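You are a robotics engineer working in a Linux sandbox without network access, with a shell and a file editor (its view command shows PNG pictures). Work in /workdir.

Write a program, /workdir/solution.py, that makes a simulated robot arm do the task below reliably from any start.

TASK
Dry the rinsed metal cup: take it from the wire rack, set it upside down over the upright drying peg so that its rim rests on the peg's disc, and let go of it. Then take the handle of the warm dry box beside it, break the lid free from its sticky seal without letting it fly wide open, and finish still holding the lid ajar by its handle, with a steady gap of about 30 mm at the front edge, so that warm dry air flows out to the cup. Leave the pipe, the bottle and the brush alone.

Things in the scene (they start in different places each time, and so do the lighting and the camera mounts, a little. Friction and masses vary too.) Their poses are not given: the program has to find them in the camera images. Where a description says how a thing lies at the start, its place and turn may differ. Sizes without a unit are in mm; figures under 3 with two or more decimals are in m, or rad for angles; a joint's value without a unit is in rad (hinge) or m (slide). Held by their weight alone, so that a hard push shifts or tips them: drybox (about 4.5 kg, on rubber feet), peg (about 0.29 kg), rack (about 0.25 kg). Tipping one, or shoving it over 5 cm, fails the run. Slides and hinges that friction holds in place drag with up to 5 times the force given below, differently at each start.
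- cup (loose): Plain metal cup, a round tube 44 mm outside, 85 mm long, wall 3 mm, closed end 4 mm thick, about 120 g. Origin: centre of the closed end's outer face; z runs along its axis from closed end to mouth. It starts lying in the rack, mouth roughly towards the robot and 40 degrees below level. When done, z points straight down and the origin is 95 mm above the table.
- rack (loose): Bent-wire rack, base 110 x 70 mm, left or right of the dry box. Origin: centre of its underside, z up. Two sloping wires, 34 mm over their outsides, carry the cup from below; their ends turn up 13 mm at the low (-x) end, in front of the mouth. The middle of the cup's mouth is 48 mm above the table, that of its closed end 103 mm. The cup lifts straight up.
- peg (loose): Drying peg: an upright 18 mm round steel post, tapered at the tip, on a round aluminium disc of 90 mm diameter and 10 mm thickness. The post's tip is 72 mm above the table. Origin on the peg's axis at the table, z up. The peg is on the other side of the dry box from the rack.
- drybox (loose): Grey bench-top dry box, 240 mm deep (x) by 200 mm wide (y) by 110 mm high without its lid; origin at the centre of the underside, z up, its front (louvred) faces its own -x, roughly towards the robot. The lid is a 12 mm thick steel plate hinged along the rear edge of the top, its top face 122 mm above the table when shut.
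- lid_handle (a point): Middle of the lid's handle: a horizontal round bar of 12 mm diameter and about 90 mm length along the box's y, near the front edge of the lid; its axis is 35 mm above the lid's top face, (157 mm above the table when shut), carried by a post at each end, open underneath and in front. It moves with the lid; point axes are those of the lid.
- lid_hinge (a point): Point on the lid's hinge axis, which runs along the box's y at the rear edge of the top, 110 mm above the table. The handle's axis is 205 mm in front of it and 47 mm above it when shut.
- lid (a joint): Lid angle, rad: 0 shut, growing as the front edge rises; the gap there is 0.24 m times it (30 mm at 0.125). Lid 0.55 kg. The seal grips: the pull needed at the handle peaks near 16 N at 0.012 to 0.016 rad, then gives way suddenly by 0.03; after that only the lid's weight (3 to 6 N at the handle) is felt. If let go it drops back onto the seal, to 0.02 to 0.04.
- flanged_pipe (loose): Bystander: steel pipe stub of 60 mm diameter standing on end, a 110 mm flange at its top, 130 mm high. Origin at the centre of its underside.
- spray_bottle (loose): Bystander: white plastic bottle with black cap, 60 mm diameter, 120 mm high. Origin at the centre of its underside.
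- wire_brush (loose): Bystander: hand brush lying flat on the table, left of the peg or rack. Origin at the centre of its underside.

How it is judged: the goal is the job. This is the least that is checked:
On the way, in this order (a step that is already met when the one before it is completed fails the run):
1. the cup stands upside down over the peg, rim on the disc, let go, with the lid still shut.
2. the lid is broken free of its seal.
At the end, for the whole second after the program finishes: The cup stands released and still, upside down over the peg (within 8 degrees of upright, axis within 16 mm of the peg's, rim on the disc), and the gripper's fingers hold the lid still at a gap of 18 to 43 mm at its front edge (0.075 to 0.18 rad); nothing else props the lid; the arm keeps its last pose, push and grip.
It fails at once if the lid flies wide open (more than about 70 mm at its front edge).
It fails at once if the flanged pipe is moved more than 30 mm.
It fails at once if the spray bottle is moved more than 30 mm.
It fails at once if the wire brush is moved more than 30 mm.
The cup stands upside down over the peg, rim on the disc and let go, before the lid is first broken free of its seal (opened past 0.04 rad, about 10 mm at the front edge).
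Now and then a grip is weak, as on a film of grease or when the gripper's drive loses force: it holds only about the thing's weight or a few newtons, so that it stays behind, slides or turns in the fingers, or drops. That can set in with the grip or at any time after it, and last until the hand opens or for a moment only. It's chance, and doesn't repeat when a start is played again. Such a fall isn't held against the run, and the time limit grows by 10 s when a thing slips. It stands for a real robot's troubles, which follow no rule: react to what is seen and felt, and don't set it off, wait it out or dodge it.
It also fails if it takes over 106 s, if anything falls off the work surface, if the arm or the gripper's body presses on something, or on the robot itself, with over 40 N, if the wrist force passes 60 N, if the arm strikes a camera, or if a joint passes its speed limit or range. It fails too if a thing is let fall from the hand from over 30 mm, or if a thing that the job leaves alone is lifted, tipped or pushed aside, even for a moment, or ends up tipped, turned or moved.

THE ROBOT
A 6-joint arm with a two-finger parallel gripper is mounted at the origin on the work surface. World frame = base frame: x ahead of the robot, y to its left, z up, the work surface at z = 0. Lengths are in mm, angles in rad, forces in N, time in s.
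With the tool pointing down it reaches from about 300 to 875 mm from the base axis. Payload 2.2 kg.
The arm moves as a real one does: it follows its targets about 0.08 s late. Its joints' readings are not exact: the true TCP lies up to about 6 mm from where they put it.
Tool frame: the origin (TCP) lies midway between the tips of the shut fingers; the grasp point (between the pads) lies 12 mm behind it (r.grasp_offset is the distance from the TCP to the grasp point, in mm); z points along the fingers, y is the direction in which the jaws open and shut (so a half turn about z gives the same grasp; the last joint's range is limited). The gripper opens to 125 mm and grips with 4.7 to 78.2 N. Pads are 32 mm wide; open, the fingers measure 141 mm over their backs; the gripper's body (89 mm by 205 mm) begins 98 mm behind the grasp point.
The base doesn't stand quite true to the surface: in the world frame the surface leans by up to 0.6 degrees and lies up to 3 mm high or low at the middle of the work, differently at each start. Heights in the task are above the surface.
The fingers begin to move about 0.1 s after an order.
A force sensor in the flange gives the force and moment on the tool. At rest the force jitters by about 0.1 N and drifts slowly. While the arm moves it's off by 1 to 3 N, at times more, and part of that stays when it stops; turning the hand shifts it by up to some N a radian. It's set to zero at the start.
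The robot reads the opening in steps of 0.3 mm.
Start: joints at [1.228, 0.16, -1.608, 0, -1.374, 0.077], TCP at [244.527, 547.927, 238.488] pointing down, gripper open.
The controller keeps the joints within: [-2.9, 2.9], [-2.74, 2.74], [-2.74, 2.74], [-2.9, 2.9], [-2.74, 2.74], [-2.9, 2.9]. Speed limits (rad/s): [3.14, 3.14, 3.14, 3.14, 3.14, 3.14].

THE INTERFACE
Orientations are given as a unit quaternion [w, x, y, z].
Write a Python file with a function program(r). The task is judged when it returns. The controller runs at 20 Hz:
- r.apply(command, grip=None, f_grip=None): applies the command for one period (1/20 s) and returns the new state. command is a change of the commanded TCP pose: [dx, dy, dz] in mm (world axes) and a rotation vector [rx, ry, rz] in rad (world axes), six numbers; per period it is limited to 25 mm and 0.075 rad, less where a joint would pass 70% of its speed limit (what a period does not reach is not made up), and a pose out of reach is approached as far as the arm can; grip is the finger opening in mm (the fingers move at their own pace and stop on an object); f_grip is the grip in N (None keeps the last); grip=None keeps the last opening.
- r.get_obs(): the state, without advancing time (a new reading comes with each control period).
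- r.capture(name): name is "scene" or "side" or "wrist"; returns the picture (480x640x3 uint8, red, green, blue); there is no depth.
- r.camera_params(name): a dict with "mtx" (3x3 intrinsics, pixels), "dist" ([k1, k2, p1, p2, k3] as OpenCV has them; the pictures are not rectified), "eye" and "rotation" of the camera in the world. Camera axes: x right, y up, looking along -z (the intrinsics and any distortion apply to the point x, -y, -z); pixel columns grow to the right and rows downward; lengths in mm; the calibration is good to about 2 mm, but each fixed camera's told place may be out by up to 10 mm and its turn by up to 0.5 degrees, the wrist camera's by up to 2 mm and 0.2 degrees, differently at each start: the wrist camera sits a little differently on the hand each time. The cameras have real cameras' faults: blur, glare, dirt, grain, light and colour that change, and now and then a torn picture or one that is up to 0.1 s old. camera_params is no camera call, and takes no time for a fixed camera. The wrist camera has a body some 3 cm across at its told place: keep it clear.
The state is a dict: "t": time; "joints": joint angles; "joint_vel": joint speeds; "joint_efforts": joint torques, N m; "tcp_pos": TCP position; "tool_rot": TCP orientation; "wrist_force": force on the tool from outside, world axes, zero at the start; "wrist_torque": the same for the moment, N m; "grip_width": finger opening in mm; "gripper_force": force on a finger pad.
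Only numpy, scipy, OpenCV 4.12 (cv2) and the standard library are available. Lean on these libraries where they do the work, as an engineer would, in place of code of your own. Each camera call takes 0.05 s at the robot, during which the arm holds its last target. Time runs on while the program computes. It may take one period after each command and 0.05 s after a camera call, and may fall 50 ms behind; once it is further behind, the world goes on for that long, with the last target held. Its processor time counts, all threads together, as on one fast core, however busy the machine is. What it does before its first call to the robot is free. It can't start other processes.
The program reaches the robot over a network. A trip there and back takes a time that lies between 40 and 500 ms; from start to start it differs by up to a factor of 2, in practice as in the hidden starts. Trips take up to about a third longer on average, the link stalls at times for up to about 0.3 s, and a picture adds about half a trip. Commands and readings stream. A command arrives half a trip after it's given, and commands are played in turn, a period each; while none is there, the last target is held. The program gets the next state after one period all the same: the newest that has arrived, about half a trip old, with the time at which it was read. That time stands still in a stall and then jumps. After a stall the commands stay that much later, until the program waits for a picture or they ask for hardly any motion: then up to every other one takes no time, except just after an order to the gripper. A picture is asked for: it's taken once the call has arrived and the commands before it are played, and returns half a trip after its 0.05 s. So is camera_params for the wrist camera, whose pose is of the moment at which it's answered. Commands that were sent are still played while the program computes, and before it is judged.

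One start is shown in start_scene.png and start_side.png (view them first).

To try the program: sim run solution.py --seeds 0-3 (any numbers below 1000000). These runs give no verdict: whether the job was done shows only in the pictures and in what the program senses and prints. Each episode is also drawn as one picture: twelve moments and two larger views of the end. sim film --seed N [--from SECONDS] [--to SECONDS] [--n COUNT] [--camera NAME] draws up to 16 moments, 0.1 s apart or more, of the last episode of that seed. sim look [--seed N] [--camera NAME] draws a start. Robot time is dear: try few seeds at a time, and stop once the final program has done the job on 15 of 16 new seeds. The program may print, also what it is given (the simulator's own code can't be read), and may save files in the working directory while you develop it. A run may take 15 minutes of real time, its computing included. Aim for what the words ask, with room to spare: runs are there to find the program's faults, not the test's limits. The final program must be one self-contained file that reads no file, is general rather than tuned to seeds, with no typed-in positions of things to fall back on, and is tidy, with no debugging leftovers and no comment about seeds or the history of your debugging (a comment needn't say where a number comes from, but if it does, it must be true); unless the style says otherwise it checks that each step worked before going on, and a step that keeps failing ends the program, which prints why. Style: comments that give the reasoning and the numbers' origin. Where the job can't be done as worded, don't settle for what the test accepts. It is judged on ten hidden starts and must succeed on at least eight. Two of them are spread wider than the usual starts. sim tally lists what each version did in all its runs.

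View /workdir/start_scene.png

View /workdir/start_side.png

```bash
cd /workdir; ls -la; sim --help; sim run --help; sim look --help; sim film --help; nproc; python3 -V; python3 -c "import cv2,scipy,numpy;print(cv2.__version__,scipy.__version__,numpy.__version__)"; pip list 2>/dev/null
```

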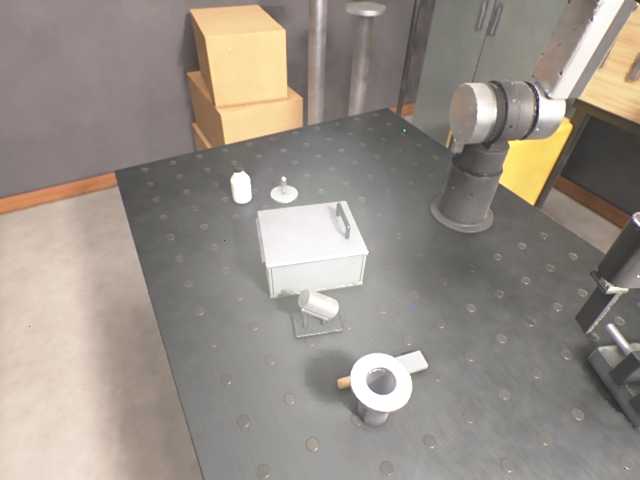

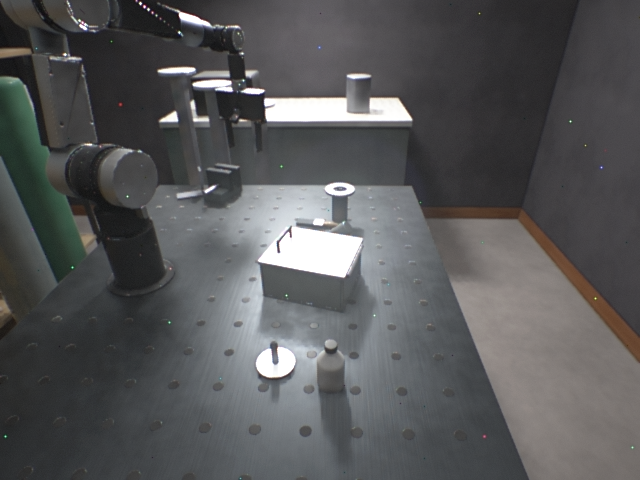

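```text
total 708
drwxr-xr-x  3 agent agent   4096 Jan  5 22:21 .
drwxr-xr-x 23 root  root    4096 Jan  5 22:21 ..
drwxr-xr-x  2 agent agent   4096 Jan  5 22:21 pics
-rw-r--r--  1 agent agent 349111 Jan  1  1970 start_scene.png
-rw-r--r--  1 agent agent 357644 Jan  1  1970 start_side.png
usage: sim [-h] {run,look,film,tally} ...

positional arguments:
  {run,look,film,tally}

options:
  -h, --help            show this help message and exit
usage: sim run [-h] [--seeds SEEDS] [--film] program

positional arguments:
  program

options:
  -h, --help     show this help message and exit
  --seeds SEEDS
  --film
usage: sim look [-h] [--seed SEED] [--camera CAMERA]

options:
  -h, --help       show this help message and exit
  --seed SEED
  --camera CAMERA
usage: sim film [-h] [--seed SEED] [--from START] [--to STOP] [--n N]
                [--camera CAMERA]

options:
  -h, --help       show this help message and exit
  --seed SEED
  --from START
  --to STOP
  --n N
  --camera CAMERA
4
Python 3.13.15
4.12.0 1.16.1 2.3.5
```

```bash
cd /workdir; for s in 0 1 2 3 4 5; do sim look --seed $s; done; sim look --seed 0 --camera wrist; sim look --seed 0 --camera foo; ls pics; sim tally
```

```text
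picture: /workdir/pics/look_1.png
picture: /workdir/pics/look_2.png
picture: /workdir/pics/look_3.png
picture: /workdir/pics/look_4.png
picture: /workdir/pics/look_5.png
picture: /workdir/pics/look_6.png
picture: /workdir/pics/look_7.png
look_1.png
look_2.png
look_3.png
look_4.png
look_5.png
look_6.png
look_7.png
no runs yet
refused: cameras: scene, side, wrist
```

```bash
cd /workdir; python3 -c "
import cv2,numpy as np
I=[cv2.imread(f'pics/look_{i}.png') for i in range(1,8)]
print([i.shape for i in I])
cv2.imwrite('m.png',np.vstack([np.hstack(I[0:3]),np.hstack(I[3:6])]))"
```

View /workdir/m.png

View /workdir/pics/look_7.png

```text
[(480, 640, 3), (480, 640, 3), (480, 640, 3), (480, 640, 3), (480, 640, 3), (480, 640, 3), (480, 640, 3)]
```

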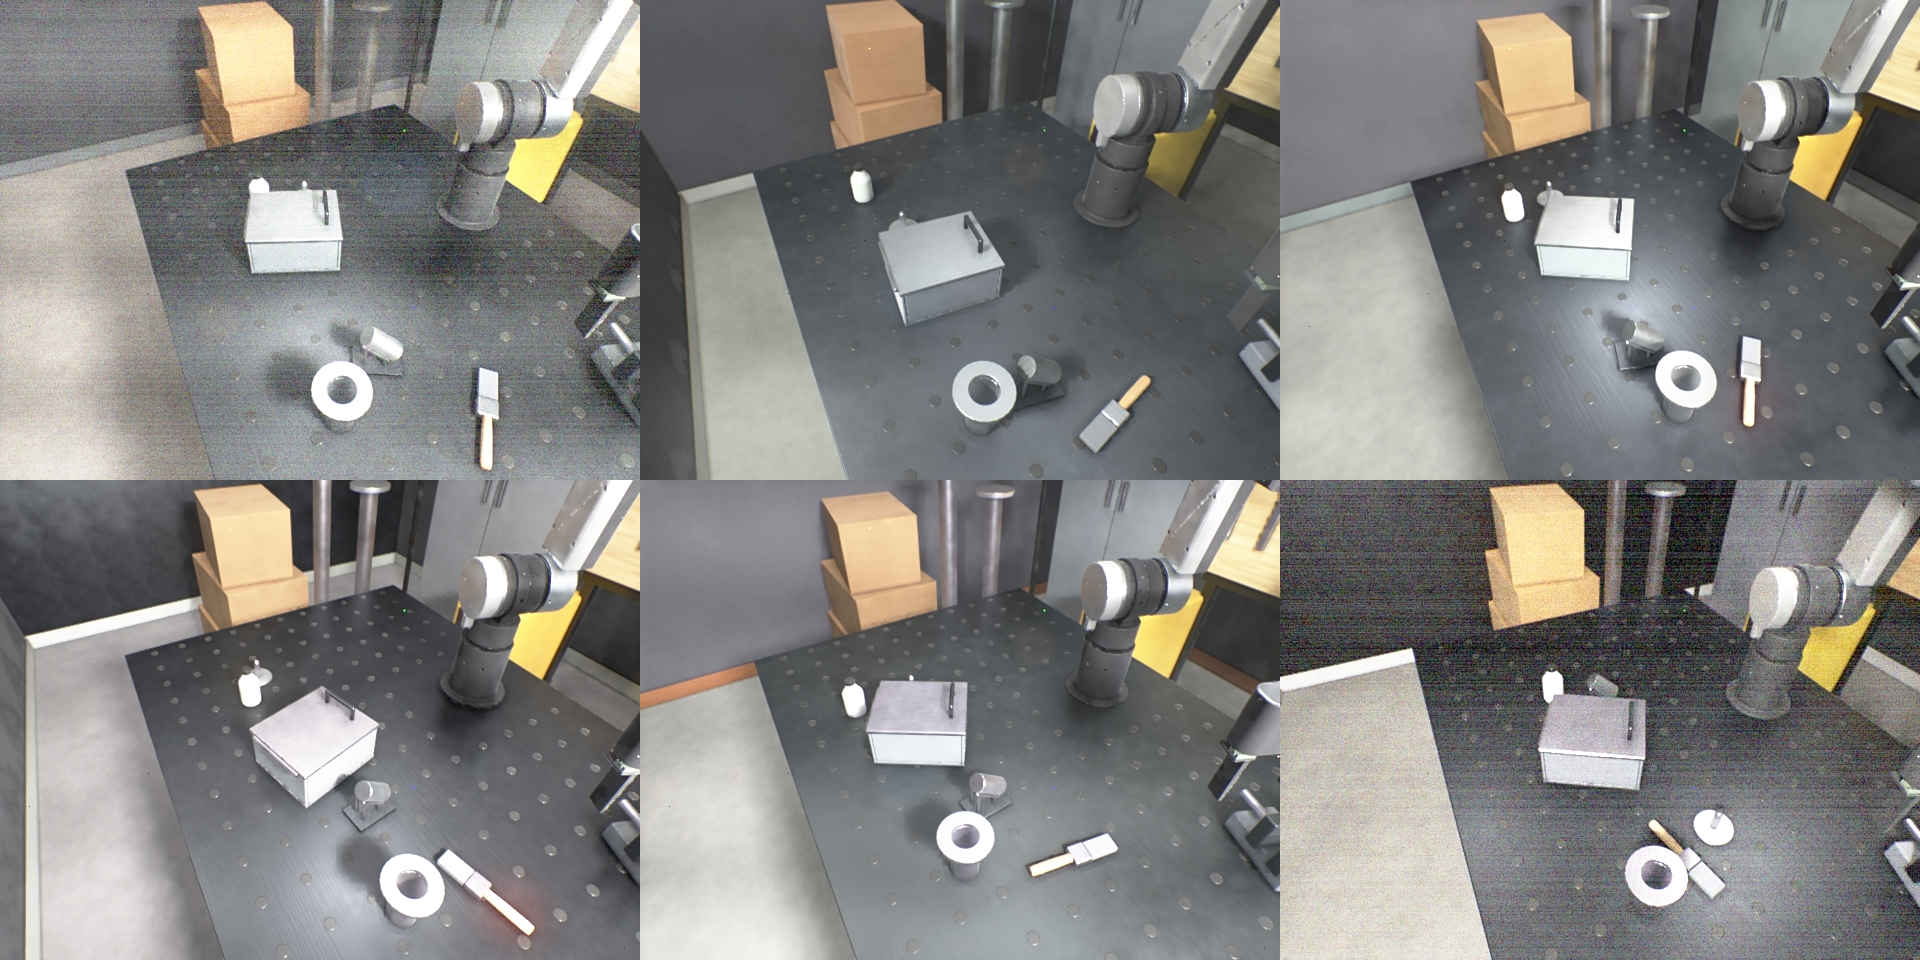

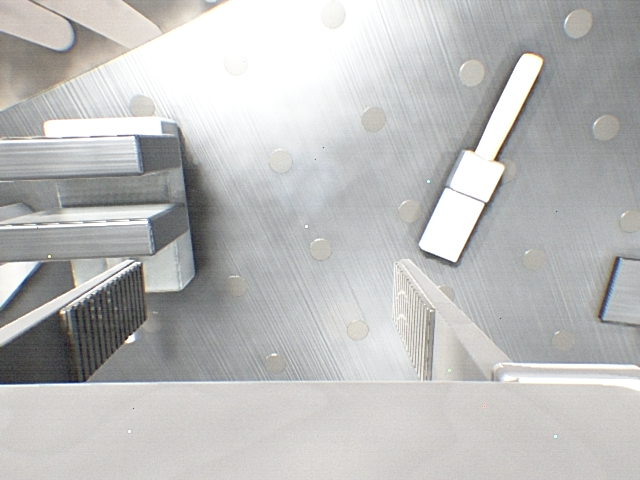

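```bash
cd /workdir; mkdir -p d; cat > p0.py <<'E'
import numpy as np, time
from scipy.spatial.transform import Rotation as R
np.set_printoptions(precision=4,suppress=True)
def program(r):
    o=r.get_obs(); print(o); print(r.grasp_offset, [a for a in dir(r) if not a.startswith('_')])
    for n in ['scene','side','wrist']:
        p=r.camera_params(n); print(n,p, r.get_obs()['t'])
    Rt=R.from_quat(o['tool_rot'],scalar_first=True).as_matrix()
    print(Rt); print(Rt.T@(np.array(p['eye'])-o['tcp_pos']))
    rot=np.array(p['rotation'])
    if rot.size==4: rot=R.from_quat(rot,scalar_first=True).as_matrix()
    print(Rt.T@rot)
    for i in range(3):
        r.capture('wrist'); print(r.get_obs()['t'])
    for i in range(30):
        o=r.apply([0,0,10 if i<10 else 0,0,0,0]); print(o['t'],np.array(o['tcp_pos']),np.array(o['joints']),np.array(o['wrist_force']))
E
time sim run p0.py --seeds 0
for s in 6 7 8 9 10 11 12 13 14 15 16 17; do sim look --seed $s --camera side; done >/dev/null
python3 -c "
import cv2,numpy as np
I=[cv2.imread(f'pics/look_{i}.png')[100:,60:540] for i in range(8,20)]
cv2.imwrite('m.png',np.vstack([np.hstack(I[i:i+4]) for i in (0,4,8)]))"; ls pics
```

View /workdir/m.png

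```text
seed 0: ran (4.01 s)
  peaks (forces smoothed over 0.04 s; joint_speed as a share of its limit): {'wrist_N': 4.93, 'joint_speed': 0.12}
  printed:
    {'t': 0.0, 'joints': array([ 1.2278,  0.1663, -1.6177,  0.0024, -1.3734,  0.0767]), 'joint_vel': array([-0.0002,  0.0064, -0.0115,  0.0013, -0.0031,  0.0004]), 'joint_efforts': array([ -0.0304, -39.7239,  29.9535,  -1.8088,  -0.1084,   0.0021]), 'tcp_pos': array([241.7442, 542.9871, 229.4052]), 'tool_rot': array([ 0.0039,  0.839 ,  0.5441, -0.007 ]), 'wrist_force': array([0., 0., 0.]), 'wrist_torque': array([-0.0001, -0.0012,  0.0007]), 'gripper_force': 0.0, 'grip_width': 125.137}
    11.5 ['PlanningError', 'apply', 'camera_params', 'capture', 'get_obs', 'grasp_offset']
    scene {'mtx': array([[393.54,   0.  , 316.42],
           [  0.  , 393.06, 242.01],
           [  0.  ,   0.  ,   1.  ]]), 'dist': array([-0.0525,  0.0642,  0.0005,  0.0004, -0.0226]), 'eye': array([878.9552, 633.838 , 814.7271]), 'rotation': array([0.2171, 0.0978, 0.373 , 0.8968])} 0.0
    side {'mtx': array([[392.82,   0.  , 321.86],
           [  0.  , 392.22, 243.25],
           [  0.  ,   0.  ,   1.  ]]), 'dist': array([-0.0536,  0.0599,  0.0004,  0.0013, -0.0205]), 'eye': array([ 629.1966, -989.3847,  690.8075]), 'rotation': array([0.8665, 0.4977, 0.0163, 0.0343])} 0.0
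    wrist {'mtx': array([[422.1333,   0.    , 316.5667],
           [  0.    , 422.1333, 239.6333],
           [  0.    ,   0.    ,   1.    ]]), 'dist': array([0.043, 0.   , 0.   , 0.   , 0.   ]), 'eye': array([294.1612, 599.9405, 433.58  ]), 'rotation': array([ 0.9712, -0.1155,  0.0245, -0.2071])} 0.0917
    [[ 0.4079  0.913  -0.0075]
     [ 0.9129 -0.4079 -0.0142]
     [-0.016  -0.0011 -0.9999]]
    [  70.1074   24.4014 -205.3488]
    [[ 0.0001  0.9757  0.2189]
     [ 1.      0.0002 -0.0013]
     [-0.0013  0.2189 -0.9757]]
    0.4167
    0.7083
    1.0167
    1.0583 [241.7043 542.7656 229.0997] [ 1.2277  0.1665 -1.6181  0.0024 -1.3735  0.0767] [-0.0372 -0.2388 -0.6757]
    1.125 [241.7166 542.8326 229.1955] [ 1.2277  0.1664 -1.618   0.0024 -1.3735  0.0767] [ 0.0176 -0.2095 -0.4978]
    1.175 [241.7157 542.805  229.1538] [ 1.2277  0.1665 -1.618   0.0024 -1.3735  0.0767] [ 0.1752 -0.5232 -0.5874]
    1.2167 [241.7132 542.7684 229.1157] [ 1.2277  0.1665 -1.618   0.0024 -1.3735  0.0767] [ 0.2339 -0.1455 -0.6914]
    1.275 [241.0415 541.4769 230.1721] [ 1.2277  0.1666 -1.616   0.0029 -1.3798  0.0767] [-0.4165  0.1241 -4.3036]
    1.325 [240.5796 540.0344 236.9643] [ 1.2275  0.1639 -1.6063  0.003  -1.3968  0.0767] [-2.0189 -2.0318 -6.0294]
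    1.375 [242.1829 543.3563 249.7331] [ 1.2276  0.1575 -1.5896  0.0018 -1.4101  0.0767] [ 0.1522  2.1429 -2.54  ]
    1.4167 [243.297  546.0306 260.8856] [ 1.2279  0.1523 -1.5746  0.001  -1.4223  0.0767] [-0.4529  1.1104 -0.7149]
    1.475 [243.7861 546.942  274.2582] [ 1.2277  0.1468 -1.5559  0.0009 -1.4432  0.0767] [0.1109 0.3354 0.3368]
    1.5333 [243.7445 546.8904 286.0556] [ 1.2277  0.1432 -1.5381  0.001  -1.4646  0.0767] [-0.9223  0.6418 -1.169 ]
    1.575 [243.632  546.8657 294.3063] [ 1.2278  0.1411 -1.5252  0.0011 -1.4798  0.0767] [-0.8519  0.3929 -0.9094]
    1.625 [243.7064 546.8567 304.2487] [ 1.2277  0.139  -1.5091  0.001  -1.498   0.0767] [0.253  0.905  0.3849]
    1.6667 [243.7667 546.88   312.5906] [ 1.2277  0.1377 -1.4952  0.001  -1.5132  0.0767] [ 0.797  -0.6842 -0.7251]
    1.725 [243.6951 546.9529 324.2373] [ 1.2278  0.1363 -1.4753  0.0011 -1.5345  0.0767] [ 0.4602  0.9278 -1.374 ]
    1.775 [244.1575 547.7539 333.7312] [ 1.2277  0.1351 -1.4593  0.0007 -1.549   0.0767] [-0.7418  0.7139  1.3357]
    1.825 [245.0632 549.2735 339.3335] [ 1.2277  0.1333 -1.451  -0.0001 -1.553   0.0767] [0.6617 0.3915 3.6173]
    1.875 [244.6987 548.9016 339.23  ] [ 1.2278  0.1335 -1.451   0.0002 -1.5543  0.0767] [0.0153 0.3454 1.119 ]
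    1.925 [244.1544 547.6007 337.0232] [ 1.2277  0.135  -1.4533  0.0006 -1.5555  0.0767] [ 0.5724  0.0016 -2.1143]
    1.975 [244.2519 547.2983 336.8368] [ 1.2275  0.1349 -1.4538  0.0004 -1.5556  0.0767] [ 0.3253 -0.5279 -1.4491]
    2.0167 [244.3127 547.729  337.8174] [ 1.2277  0.1341 -1.4528  0.0003 -1.5555  0.0767] [-0.0662  0.0362  0.2229]
    2.0833 [244.2621 547.7282 337.792 ] [ 1.2278  0.1341 -1.4529  0.0003 -1.5555  0.0767] [-0.3199 -0.15    0.0289]
    2.125 [244.2239 547.3597 336.9703] [ 1.2276  0.1348 -1.4537  0.0004 -1.5556  0.0767] [-0.369   0.1484 -1.407 ]
    2.175 [244.161  547.3437 337.0212] [ 1.2277  0.1347 -1.4536  0.0004 -1.5557  0.0767] [-0.4686  0.1251 -1.4064]
    2.225 [244.2525 547.6733 337.8342] [ 1.2278  0.1341 -1.4528  0.0003 -1.5557  0.0767] [-0.6778  0.2234  0.2435]
    2.275 [244.3055 547.6335 337.8167] [ 1.2277  0.1341 -1.4528  0.0003 -1.5557  0.0767] [-0.1147  0.5157  0.1211]
    2.325 [244.1755 547.3459 337.0947] [ 1.2277  0.1347 -1.4536  0.0004 -1.5558  0.0767] [-0.1373  0.1957 -1.026 ]
    2.375 [244.1645 547.4001 337.17  ] [ 1.2277  0.1346 -1.4535  0.0004 -1.5558  0.0767] [-0.5325 -0.1278 -1.0678]
    2.4167 [244.265  547.5743 337.6601] [ 1.2277  0.1342 -1.453   0.0003 -1.5558  0.0767] [-0.1619  0.0688 -0.5053]
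    2.475 [244.2788 547.6372 337.7241] [ 1.2277  0.1343 -1.4528  0.0003 -1.5558  0.0767] [-0.3675 -0.0026 -0.4952]
    2.525 [244.2251 547.5497 337.4038] [ 1.2277  0.1346 -1.4531  0.0004 -1.5557  0.0767] [-0.3781 -0.1231 -0.9021]
seed 0 drawn, picture: /workdir/pics/film_1_0.png
1 run
film_1_0.png
look_1.png
look_10.png
look_11.png
look_12.png
look_13.png
look_14.png
look_15.png
look_16.png
look_17.png
look_18.png
look_19.png
look_2.png
look_20.png
look_3.png
look_4.png
look_5.png
look_6.png
look_7.png
look_9.png

real	0m4.844s
user	0m0.020s
sys	0m0.008s
[ WARN:0@0.007] global loadsave.cpp:275 findDecoder imread_('pics/look_8.png'): can't open/read file: check file path/integrity
Traceback (most recent call last):
  File "<string>", line 3, in <module>
    I=[cv2.imread(f'pics/look_{i}.png')[100:,60:540] for i in range(8,20)]
       ~~~~~~~~~~~~~~~~~~~~~~~~~~~~~~~~^^^^^^^^^^^^^
TypeError: 'NoneType' object is not subscriptable
```

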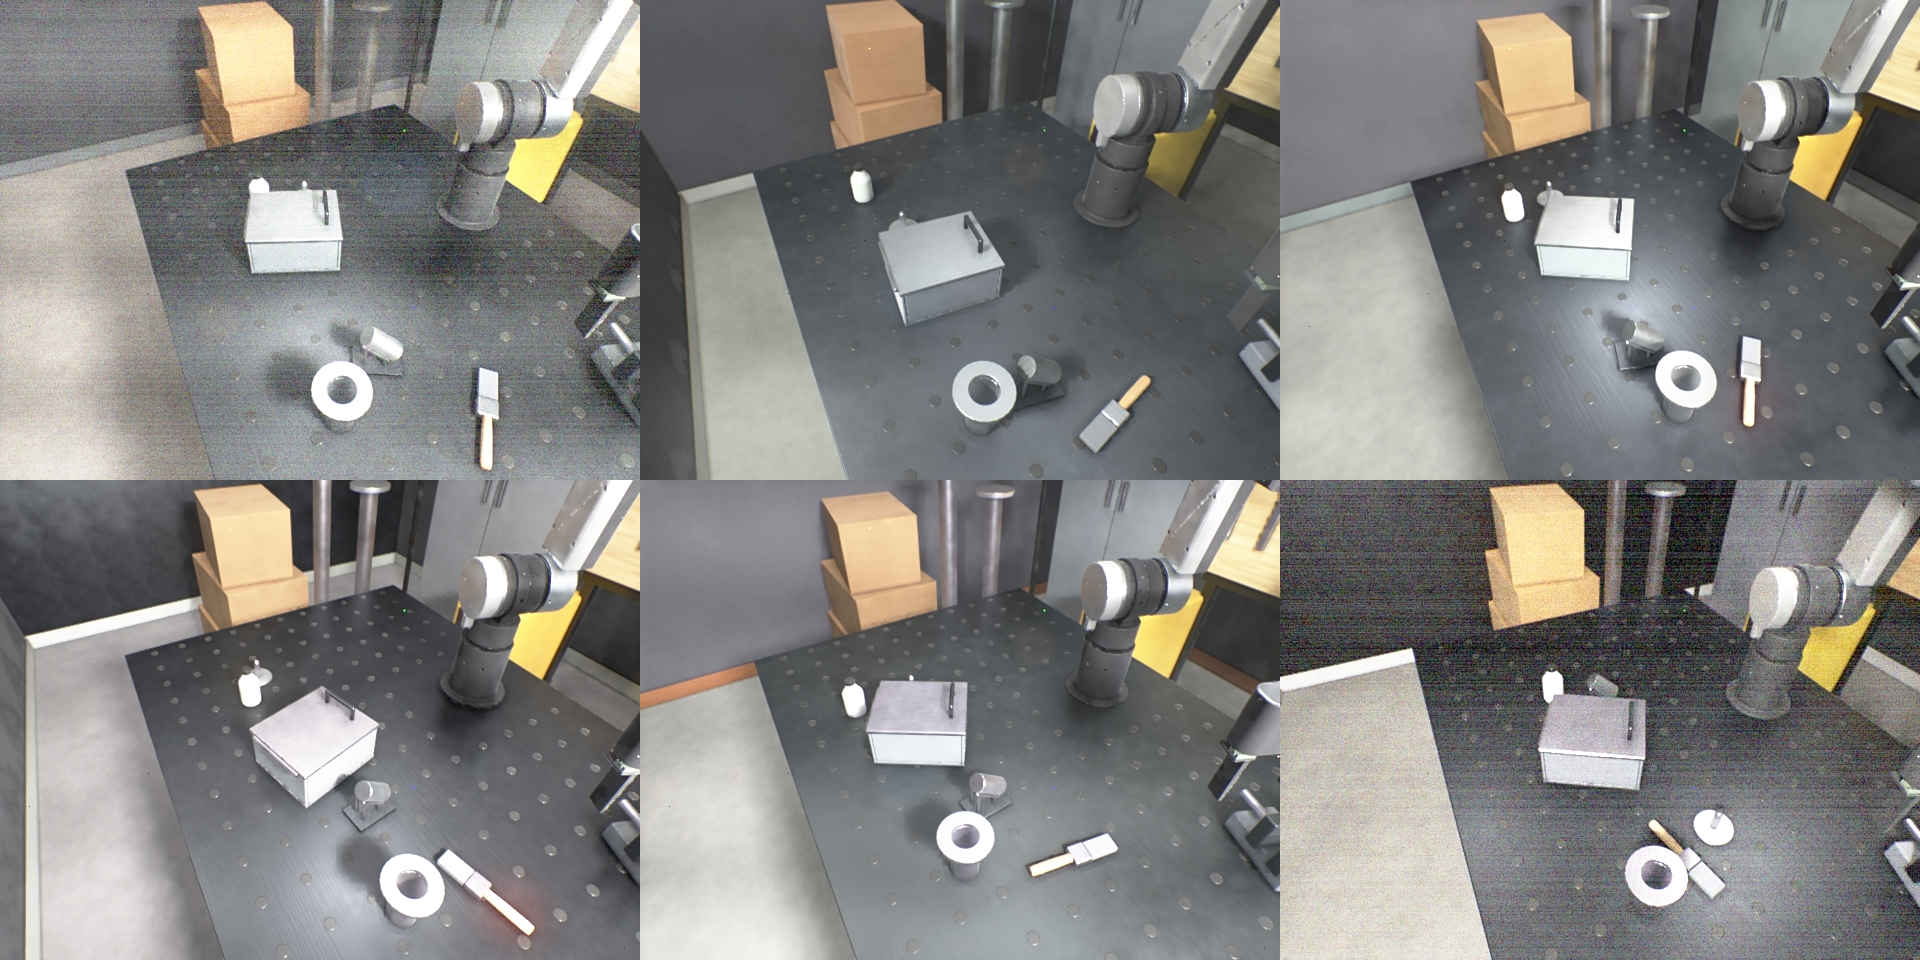

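```bash
cd /workdir; python3 -c "
import cv2,numpy as np
I=[cv2.imread(f'pics/look_{i}.png')[100:,60:540] for i in range(9,21)]
cv2.imwrite('m.png',np.vstack([np.hstack(I[i:i+4]) for i in (0,4,8)]))"
```

View /workdir/m.png

View /workdir/pics/film_1_0.png

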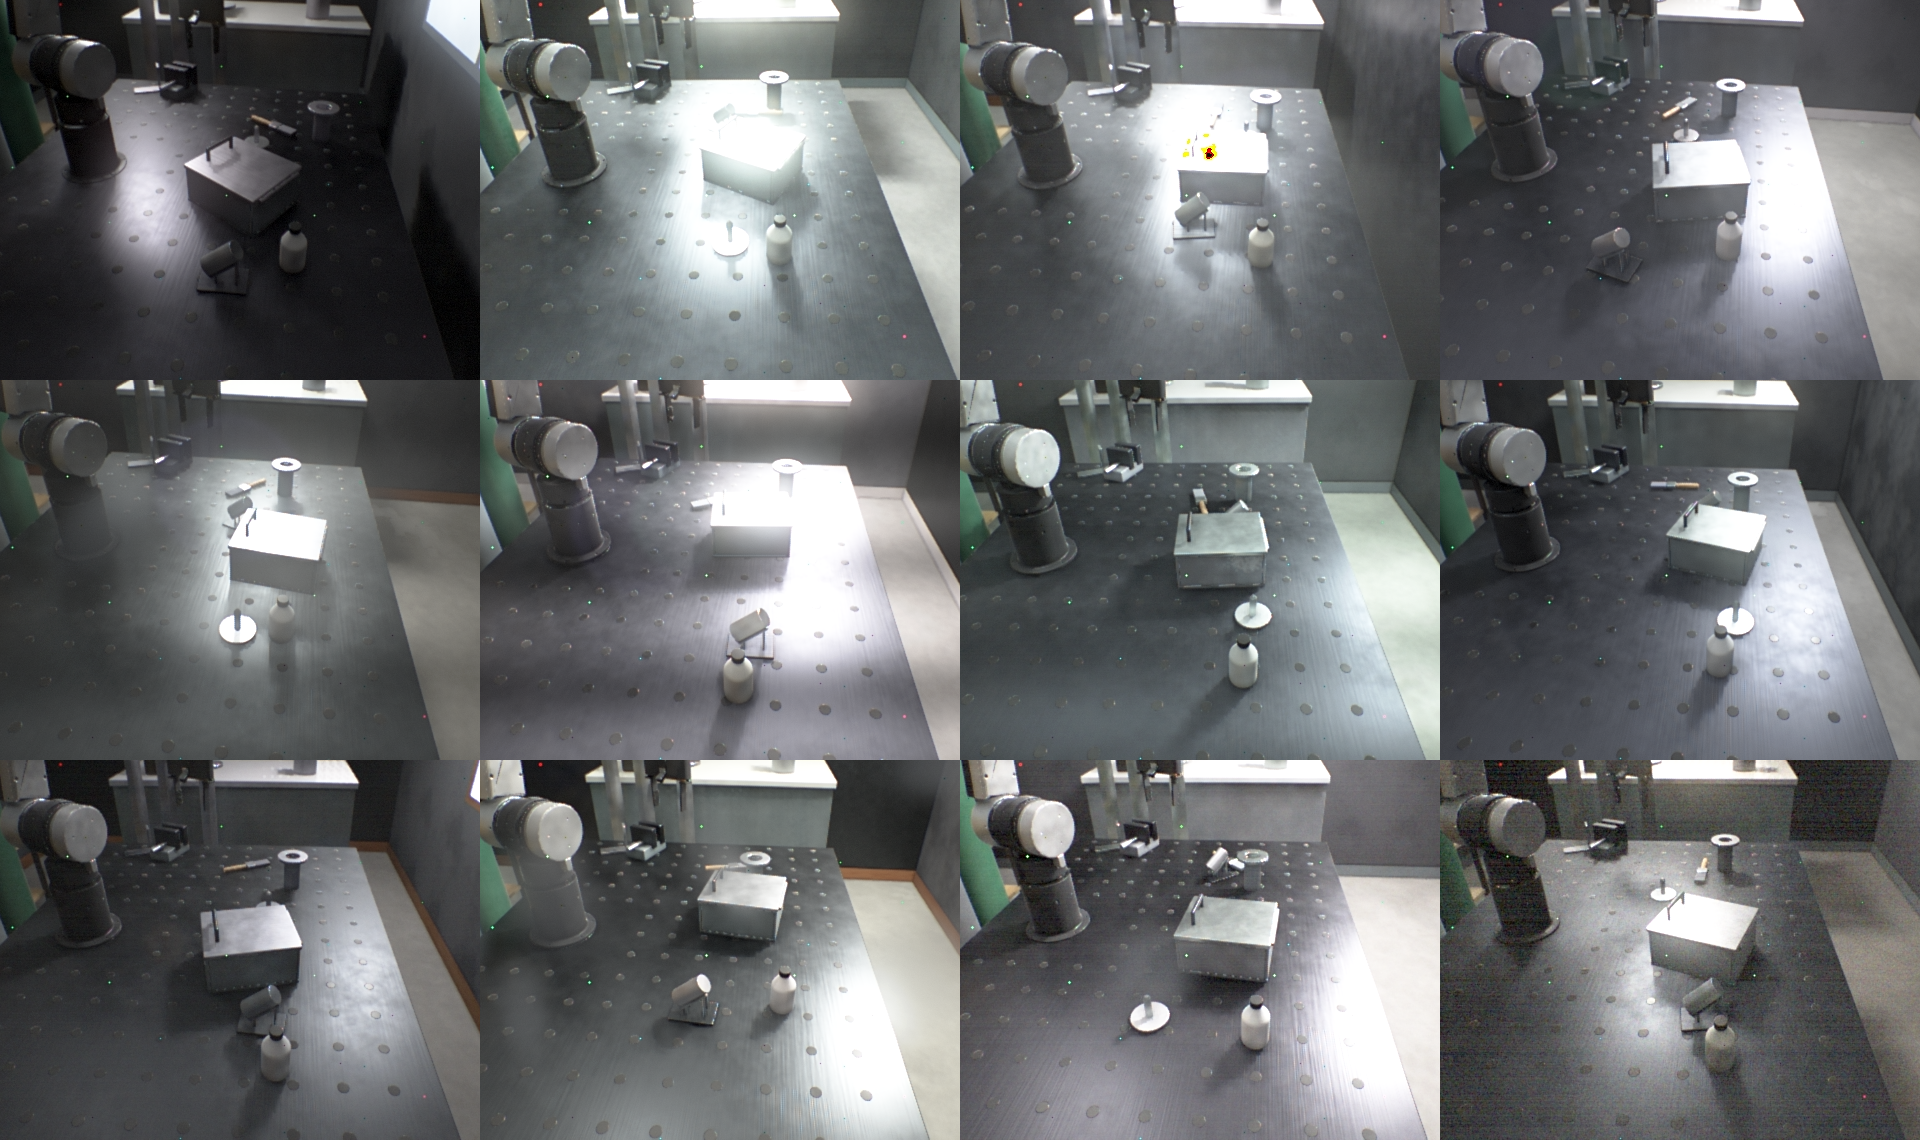

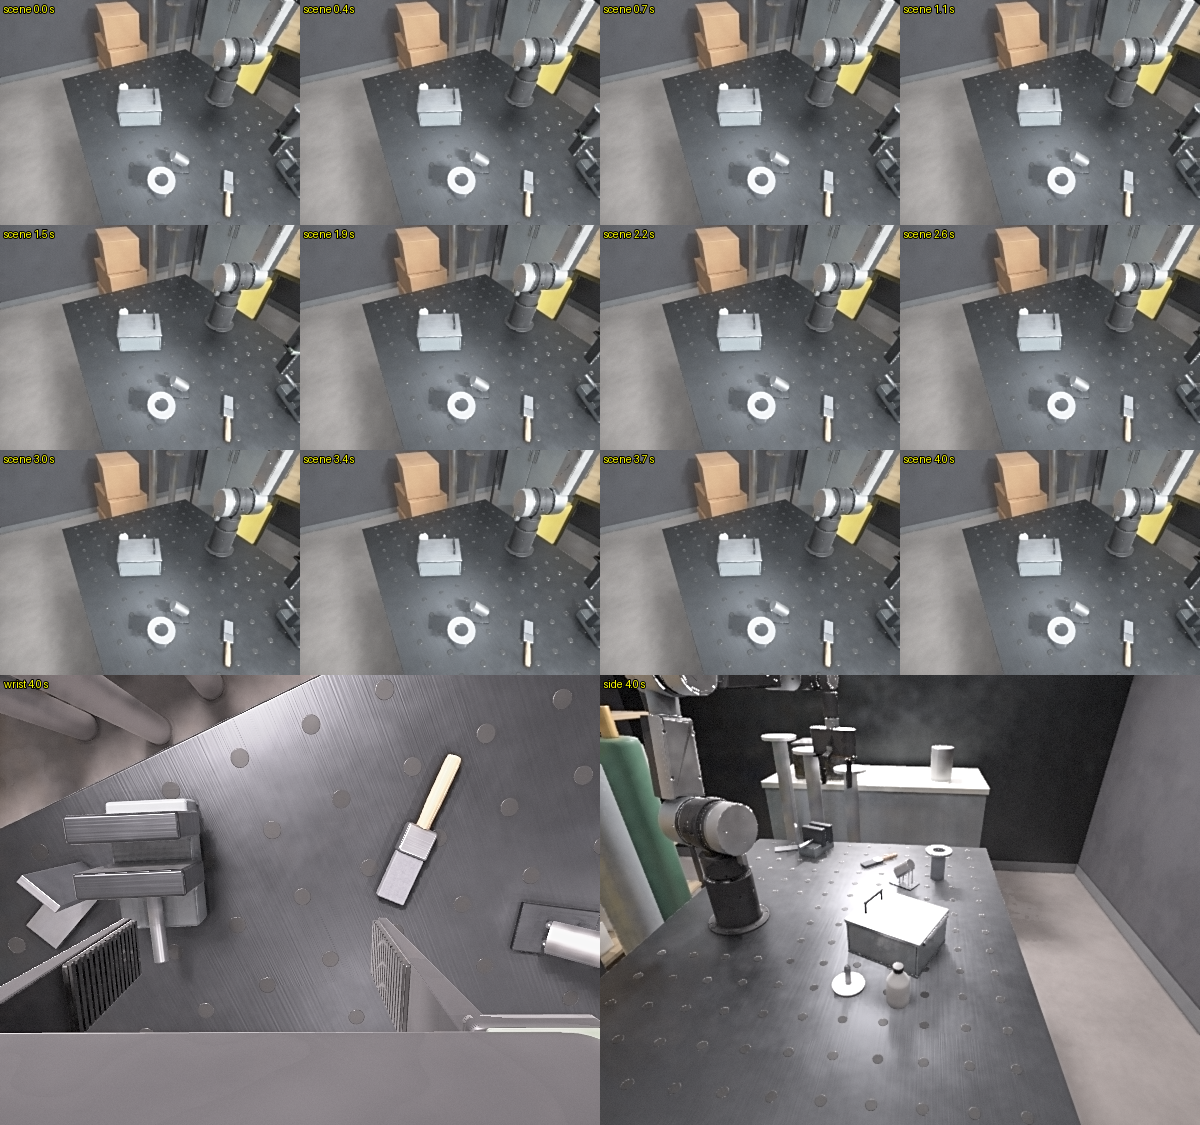

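```bash
cd /workdir; cat > p1.py <<'E'
import numpy as np, time, pickle, os
from scipy.spatial.transform import Rotation as R
np.set_printoptions(precision=3,suppress=True)
def down(yaw,tilt=0): return R.from_euler('z',yaw)*R.from_euler('y',-tilt)*R.from_euler('x',np.pi)
def program(r):
    log=[];views=[]
    def step(c,**k):
        o=r.apply(c,**k); log.append((dict(o),S['p'].copy(),S['R'].as_quat())); return o
    S=dict(p=np.array([244.527, 547.927, 238.488]),R=down(1.228-0.077))
    def move(p,Rt,v=450,w=1.1,**k):
        d=np.array(p)-S['p']; rv=(Rt*S['R'].inv()).as_rotvec()
        T=max(1.57*np.linalg.norm(d)/v,1.57*np.linalg.norm(rv)/w,0.5); n=int(T*20)+1
        for s in np.diff(0.5-0.5*np.cos(np.linspace(0,np.pi,n+1))):
            S['p']=S['p']+d*s; S['R']=R.from_rotvec(rv*s)*S['R']; step(np.r_[d*s,rv*s],**k)
    def look(n):
        im=r.capture(n); o=r.get_obs(); p=r.camera_params(n); views.append((n,im,p,dict(o),dict(r.get_obs())))
        print(n,o['t'],o['tcp_pos']-S['p'],o['joints'],o['wrist_force'])
    look('scene');look('side')
    for p,yaw,t in [((480,300,400),0.3,0.2),((520,0,420),0,0.2),((480,-300,400),-0.3,0.2)]:
        move(p,down(yaw,t))
        for i in range(8): step(np.zeros(6))
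        look('wrist')
    key=int(abs(views[0][2]['eye'][0])*1000)
    pickle.dump((views,log),open(f'/workdir/d/s_{key}.pkl','wb')); print(key)
E
time sim run p1.py --seeds 0-11
```

```text
seed 0: ran (8.16 s)
  peaks (forces smoothed over 0.04 s; joint_speed as a share of its limit): {'wrist_N': 2.39, 'joint_speed': 0.29}
  printed:
    scene 0.225 [-2.823 -5.181 -9.408] [ 1.228  0.167 -1.618  0.002 -1.374  0.077] [-0.065 -0.162 -0.747]
    side 0.55 [-2.768 -5.028 -9.199] [ 1.228  0.166 -1.618  0.002 -1.373  0.077] [-0.173 -0.54  -0.535]
    wrist 2.625 [-0.272 -0.017 -0.209] [ 0.693 -0.133 -1.63  -0.076 -1.461  0.394] [ 5.469 -4.246  0.885]
    wrist 4.6083 [-0.099  0.228  0.006] [ 0.105 -0.25  -1.686 -0.021 -1.507  0.103] [ 6.285 -6.298  1.155]
    wrist 6.6 [ 0.083  0.489 -0.14 ] [-0.505 -0.133 -1.616  0.041 -1.464 -0.206] [ 6.662 -8.777  1.207]
    878955
seed 1: ran (9.44 s)
  peaks (forces smoothed over 0.04 s; joint_speed as a share of its limit): {'wrist_N': 3.14, 'joint_speed': 0.29}
  printed:
    scene 0.3167 [-2.895 -5.084 -9.297] [ 1.228  0.166 -1.618  0.002 -1.374  0.077] [-0.117  0.09  -0.023]
    side 0.8167 [-2.906 -5.154 -9.37 ] [ 1.228  0.166 -1.618  0.002 -1.374  0.077] [-0.215  0.174 -0.671]
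    wrist 3.0583 [-0.263 -0.018 -0.169] [ 0.693 -0.133 -1.629 -0.076 -1.461  0.394] [-5.257 -1.364 -1.167]
    wrist 5.4083 [-0.011  0.225  0.024] [ 0.105 -0.25  -1.686 -0.021 -1.507  0.103] [-6.782 -0.581 -0.889]
    wrist 7.7083 [ 0.102  0.533 -0.174] [-0.505 -0.133 -1.616  0.041 -1.464 -0.206] [-8.193  0.946 -1.134]
    889661
seed 2: ran (8.03 s)
  peaks (forces smoothed over 0.04 s; joint_speed as a share of its limit): {'wrist_N': 2.29, 'joint_speed': 0.29}
  printed:
    scene 0.2083 [-2.582 -4.524 -5.651] [ 1.228  0.16  -1.618  0.002 -1.373  0.077] [ 0.025 -0.087 -0.091]
    side 0.4917 [-2.581 -4.508 -5.628] [ 1.228  0.16  -1.618  0.002 -1.373  0.077] [ 0.08  -0.234  0.036]
    wrist 2.5583 [-0.258 -0.008 -0.197] [ 0.693 -0.133 -1.63  -0.076 -1.461  0.394] [-1.513 -1.374  0.002]
    wrist 4.525 [-0.128  0.22   0.006] [ 0.105 -0.25  -1.686 -0.021 -1.507  0.103] [-1.563 -1.24   0.302]
    wrist 6.4917 [ 0.1    0.506 -0.14 ] [-0.505 -0.133 -1.616  0.041 -1.464 -0.206] [-2.456 -1.236  0.064]
    895439
seed 3: ran (8.25 s)
  peaks (forces smoothed over 0.04 s; joint_speed as a share of its limit): {'wrist_N': 2.8, 'joint_speed': 0.29}
  printed:
    scene 0.225 [-2.765 -5.357 -9.398] [ 1.228  0.167 -1.618  0.002 -1.374  0.077] [-0.293 -0.534 -1.07 ]
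    side 0.5417 [-2.72  -5.207 -9.204] [ 1.228  0.166 -1.618  0.002 -1.374  0.077] [-0.134 -0.213 -0.235]
    wrist 2.625 [-0.259 -0.026 -0.202] [ 0.693 -0.133 -1.63  -0.076 -1.461  0.394] [ 0.591 -1.558 -0.861]
    wrist 4.65 [-0.079  0.221  0.016] [ 0.105 -0.25  -1.686 -0.021 -1.507  0.103] [ 0.067 -2.024 -0.143]
    wrist 6.675 [ 0.104  0.522 -0.135] [-0.505 -0.133 -1.616  0.041 -1.464 -0.206] [ 0.07  -2.229 -0.085]
    889488
seed 4: ran (8.62 s)
  peaks (forces smoothed over 0.04 s; joint_speed as a share of its limit): {'wrist_N': 5.77, 'joint_speed': 0.29}
  printed:
    scene 0.2667 [-2.899 -5.288 -9.55 ] [ 1.228  0.167 -1.618  0.002 -1.374  0.077] [ 0.267 -0.245 -0.696]
    side 0.6083 [-2.862 -5.13  -9.321] [ 1.228  0.166 -1.618  0.002 -1.374  0.077] [ 0.459 -0.155 -0.405]
    wrist 2.7667 [-0.273  0.    -0.196] [ 0.693 -0.133 -1.63  -0.076 -1.461  0.394] [-1.111  3.245 -1.088]
    wrist 4.8833 [-0.046 -0.125 -0.083] [ 0.104 -0.25  -1.686 -0.021 -1.507  0.103] [-0.337  4.48  -0.991]
    wrist 6.9917 [ 0.094  0.46  -0.101] [-0.505 -0.133 -1.616  0.041 -1.463 -0.206] [ 0.923  5.334 -1.049]
    899179
seed 5: ran (8.94 s)
  peaks (forces smoothed over 0.04 s; joint_speed as a share of its limit): {'wrist_N': 5.96, 'joint_speed': 0.29}
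  printed:
    scene 0.2917 [-2.61  -4.494 -5.64 ] [ 1.228  0.16  -1.618  0.002 -1.373  0.077] [ 0.155  0.031 -0.088]
    side 0.6917 [-2.598 -4.493 -5.637] [ 1.228  0.16  -1.618  0.002 -1.373  0.077] [ 0.127 -0.23   0.162]
    wrist 2.8833 [-0.219 -0.055 -0.17 ] [ 0.693 -0.133 -1.629 -0.076 -1.461  0.394] [ 1.151 -1.273  0.367]
    wrist 5.0833 [-0.037  0.235  0.024] [ 0.105 -0.25  -1.686 -0.021 -1.507  0.103] [ 2.33  -1.011  0.315]
    wrist 7.275 [ 0.094  0.494 -0.157] [-0.505 -0.133 -1.616  0.041 -1.463 -0.206] [ 2.619 -1.671  0.323]
    887197
seed 6: ran (9.45 s)
  peaks (forces smoothed over 0.04 s; joint_speed as a share of its limit): {'wrist_N': 2.9, 'joint_speed': 0.29}
  printed:
    scene 0.3417 [-2.891 -5.128 -9.16 ] [ 1.228  0.166 -1.618  0.002 -1.374  0.077] [ 0.291 -0.129 -0.086]
    side 0.825 [-2.942 -5.305 -9.39 ] [ 1.228  0.166 -1.618  0.002 -1.374  0.077] [-0.085 -0.258 -0.252]
    wrist 3.0667 [-0.344 -0.282 -0.435] [ 0.692 -0.134 -1.63  -0.076 -1.461  0.394] [ 3.195 -2.793  0.704]
    wrist 5.3917 [-0.028  0.188  0.002] [ 0.105 -0.25  -1.686 -0.021 -1.507  0.103] [ 2.802 -4.499  0.608]
    wrist 7.7083 [ 0.086  0.43  -0.156] [-0.505 -0.133 -1.616  0.041 -1.463 -0.206] [ 2.996 -5.736  0.913]
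    887128
seed 7: ran (8.03 s)
  peaks (forces smoothed over 0.04 s; joint_speed as a share of its limit): {'wrist_N': 2.3, 'joint_speed': 0.29}
  printed:
    scene 0.2083 [-2.601 -4.669 -5.631] [ 1.228  0.16  -1.618  0.002 -1.374  0.077] [-0.014 -0.068 -0.004]
    side 0.5083 [-2.609 -4.657 -5.631] [ 1.228  0.16  -1.618  0.002 -1.374  0.077] [ 0.029 -0.028 -0.11 ]
    wrist 2.5583 [-0.251 -0.023 -0.182] [ 0.693 -0.134 -1.63  -0.076 -1.461  0.394] [-0.426 -2.229  0.102]
    wrist 4.5417 [-0.147  0.2    0.008] [ 0.105 -0.25  -1.686 -0.021 -1.507  0.103] [-1.062 -3.424  0.43 ]
    wrist 6.5083 [ 0.081  0.485 -0.167] [-0.505 -0.133 -1.616  0.041 -1.463 -0.206] [-1.646 -3.466  0.654]
    868370
seed 8: ran (9.5 s)
  peaks (forces smoothed over 0.04 s; joint_speed as a share of its limit): {'wrist_N': 3.67, 'joint_speed': 0.29}
  printed:
    scene 0.3667 [-2.793 -4.988 -9.135] [ 1.228  0.166 -1.618  0.002 -1.373  0.077] [0.264 0.19  0.052]
    side 0.8667 [-2.859 -5.175 -9.394] [ 1.228  0.166 -1.618  0.002 -1.374  0.077] [ 0.597  0.207 -0.677]
    wrist 3.1333 [-0.495  0.458 -0.166] [ 0.694 -0.133 -1.629 -0.076 -1.461  0.394] [-3.04   4.318 -1.933]
    wrist 5.4333 [-0.083  0.239 -0.022] [ 0.105 -0.25  -1.686 -0.021 -1.507  0.103] [-3.18   6.132 -1.53 ]
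    wrist 7.7417 [ 0.097  0.473 -0.199] [-0.505 -0.133 -1.616  0.041 -1.463 -0.206] [-2.369  8.166 -1.425]
    917075
seed 9: ran (8.02 s)
  peaks (forces smoothed over 0.04 s; joint_speed as a share of its limit): {'wrist_N': 2.47, 'joint_speed': 0.29}
  printed:
    scene 0.2083 [-2.857 -5.079 -9.248] [ 1.228  0.166 -1.618  0.002 -1.374  0.077] [-0.568 -0.173 -0.292]
    side 0.4833 [-2.903 -5.212 -9.434] [ 1.228  0.166 -1.618  0.002 -1.374  0.077] [-0.184 -0.535 -0.544]
    wrist 2.55 [-0.258 -0.032 -0.198] [ 0.693 -0.133 -1.63  -0.076 -1.461  0.394] [-2.299 -2.041 -0.794]
    wrist 4.5167 [-0.091  0.177  0.014] [ 0.105 -0.25  -1.686 -0.021 -1.507  0.103] [-3.138 -2.231 -0.636]
    wrist 6.4833 [ 0.089  0.485 -0.125] [-0.505 -0.133 -1.616  0.041 -1.464 -0.206] [-3.624 -2.808 -0.667]
    889124
seed 10: ran (8.4 s)
  peaks (forces smoothed over 0.04 s; joint_speed as a share of its limit): {'wrist_N': 10.01, 'joint_speed': 0.29}
  printed:
    scene 0.2333 [-2.927 -5.339 -9.453] [ 1.228  0.167 -1.618  0.002 -1.374  0.077] [ 0.15  -0.201 -0.74 ]
    side 0.575 [-2.891 -5.174 -9.228] [ 1.228  0.166 -1.618  0.002 -1.374  0.077] [-0.245 -0.002 -0.144]
    wrist 2.6833 [-0.319 -0.065 -0.289] [ 0.693 -0.134 -1.63  -0.076 -1.461  0.394] [ 1.549  1.604 -0.603]
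    wrist 4.7417 [-0.104  0.17   0.003] [ 0.105 -0.25  -1.686 -0.021 -1.507  0.103] [ 1.816  1.535 -0.606]
    wrist 6.7917 [ 0.01   0.504 -0.225] [-0.505 -0.133 -1.616  0.041 -1.464 -0.206] [ 2.684  1.488 -0.561]
    887301
seed 11: ran (8.31 s)
  peaks (forces smoothed over 0.04 s; joint_speed as a share of its limit): {'wrist_N': 4.59, 'joint_speed': 0.29}
  printed:
    scene 0.2417 [-2.588 -4.705 -5.664] [ 1.228  0.16  -1.618  0.002 -1.374  0.077] [-0.    -0.068 -0.007]
    side 0.5667 [-2.602 -4.69  -5.649] [ 1.228  0.16  -1.618  0.002 -1.374  0.077] [0.068 0.125 0.037]
    wrist 2.6667 [-0.258 -0.011 -0.196] [ 0.693 -0.133 -1.63  -0.076 -1.461  0.394] [-2.656  0.38   0.039]
    wrist 4.7083 [-0.103  0.218  0.001] [ 0.105 -0.25  -1.686 -0.021 -1.507  0.103] [-2.727  1.438 -0.316]
    wrist 6.7333 [ 0.106  0.505 -0.131] [-0.505 -0.133 -1.616  0.041 -1.463 -0.206] [-2.768  3.049 -0.508]
    869751
seed 0 drawn, picture: /workdir/pics/film_13_0.png
seed 1 drawn, picture: /workdir/pics/film_13_1.png
seed 2 drawn, picture: /workdir/pics/film_13_2.png
seed 3 drawn, picture: /workdir/pics/film_13_3.png
seed 4 drawn, picture: /workdir/pics/film_13_4.png
seed 5 drawn, picture: /workdir/pics/film_13_5.png
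seed 6 drawn, picture: /workdir/pics/film_13_6.png
seed 7 drawn, picture: /workdir/pics/film_13_7.png
seed 8 drawn, picture: /workdir/pics/film_13_8.png
seed 9 drawn, picture: /workdir/pics/film_13_9.png
seed 10 drawn, picture: /workdir/pics/film_13_10.png
seed 11 drawn, picture: /workdir/pics/film_13_11.png
12 run

real	0m27.558s
user	0m0.026s
sys	0m0.000s
```

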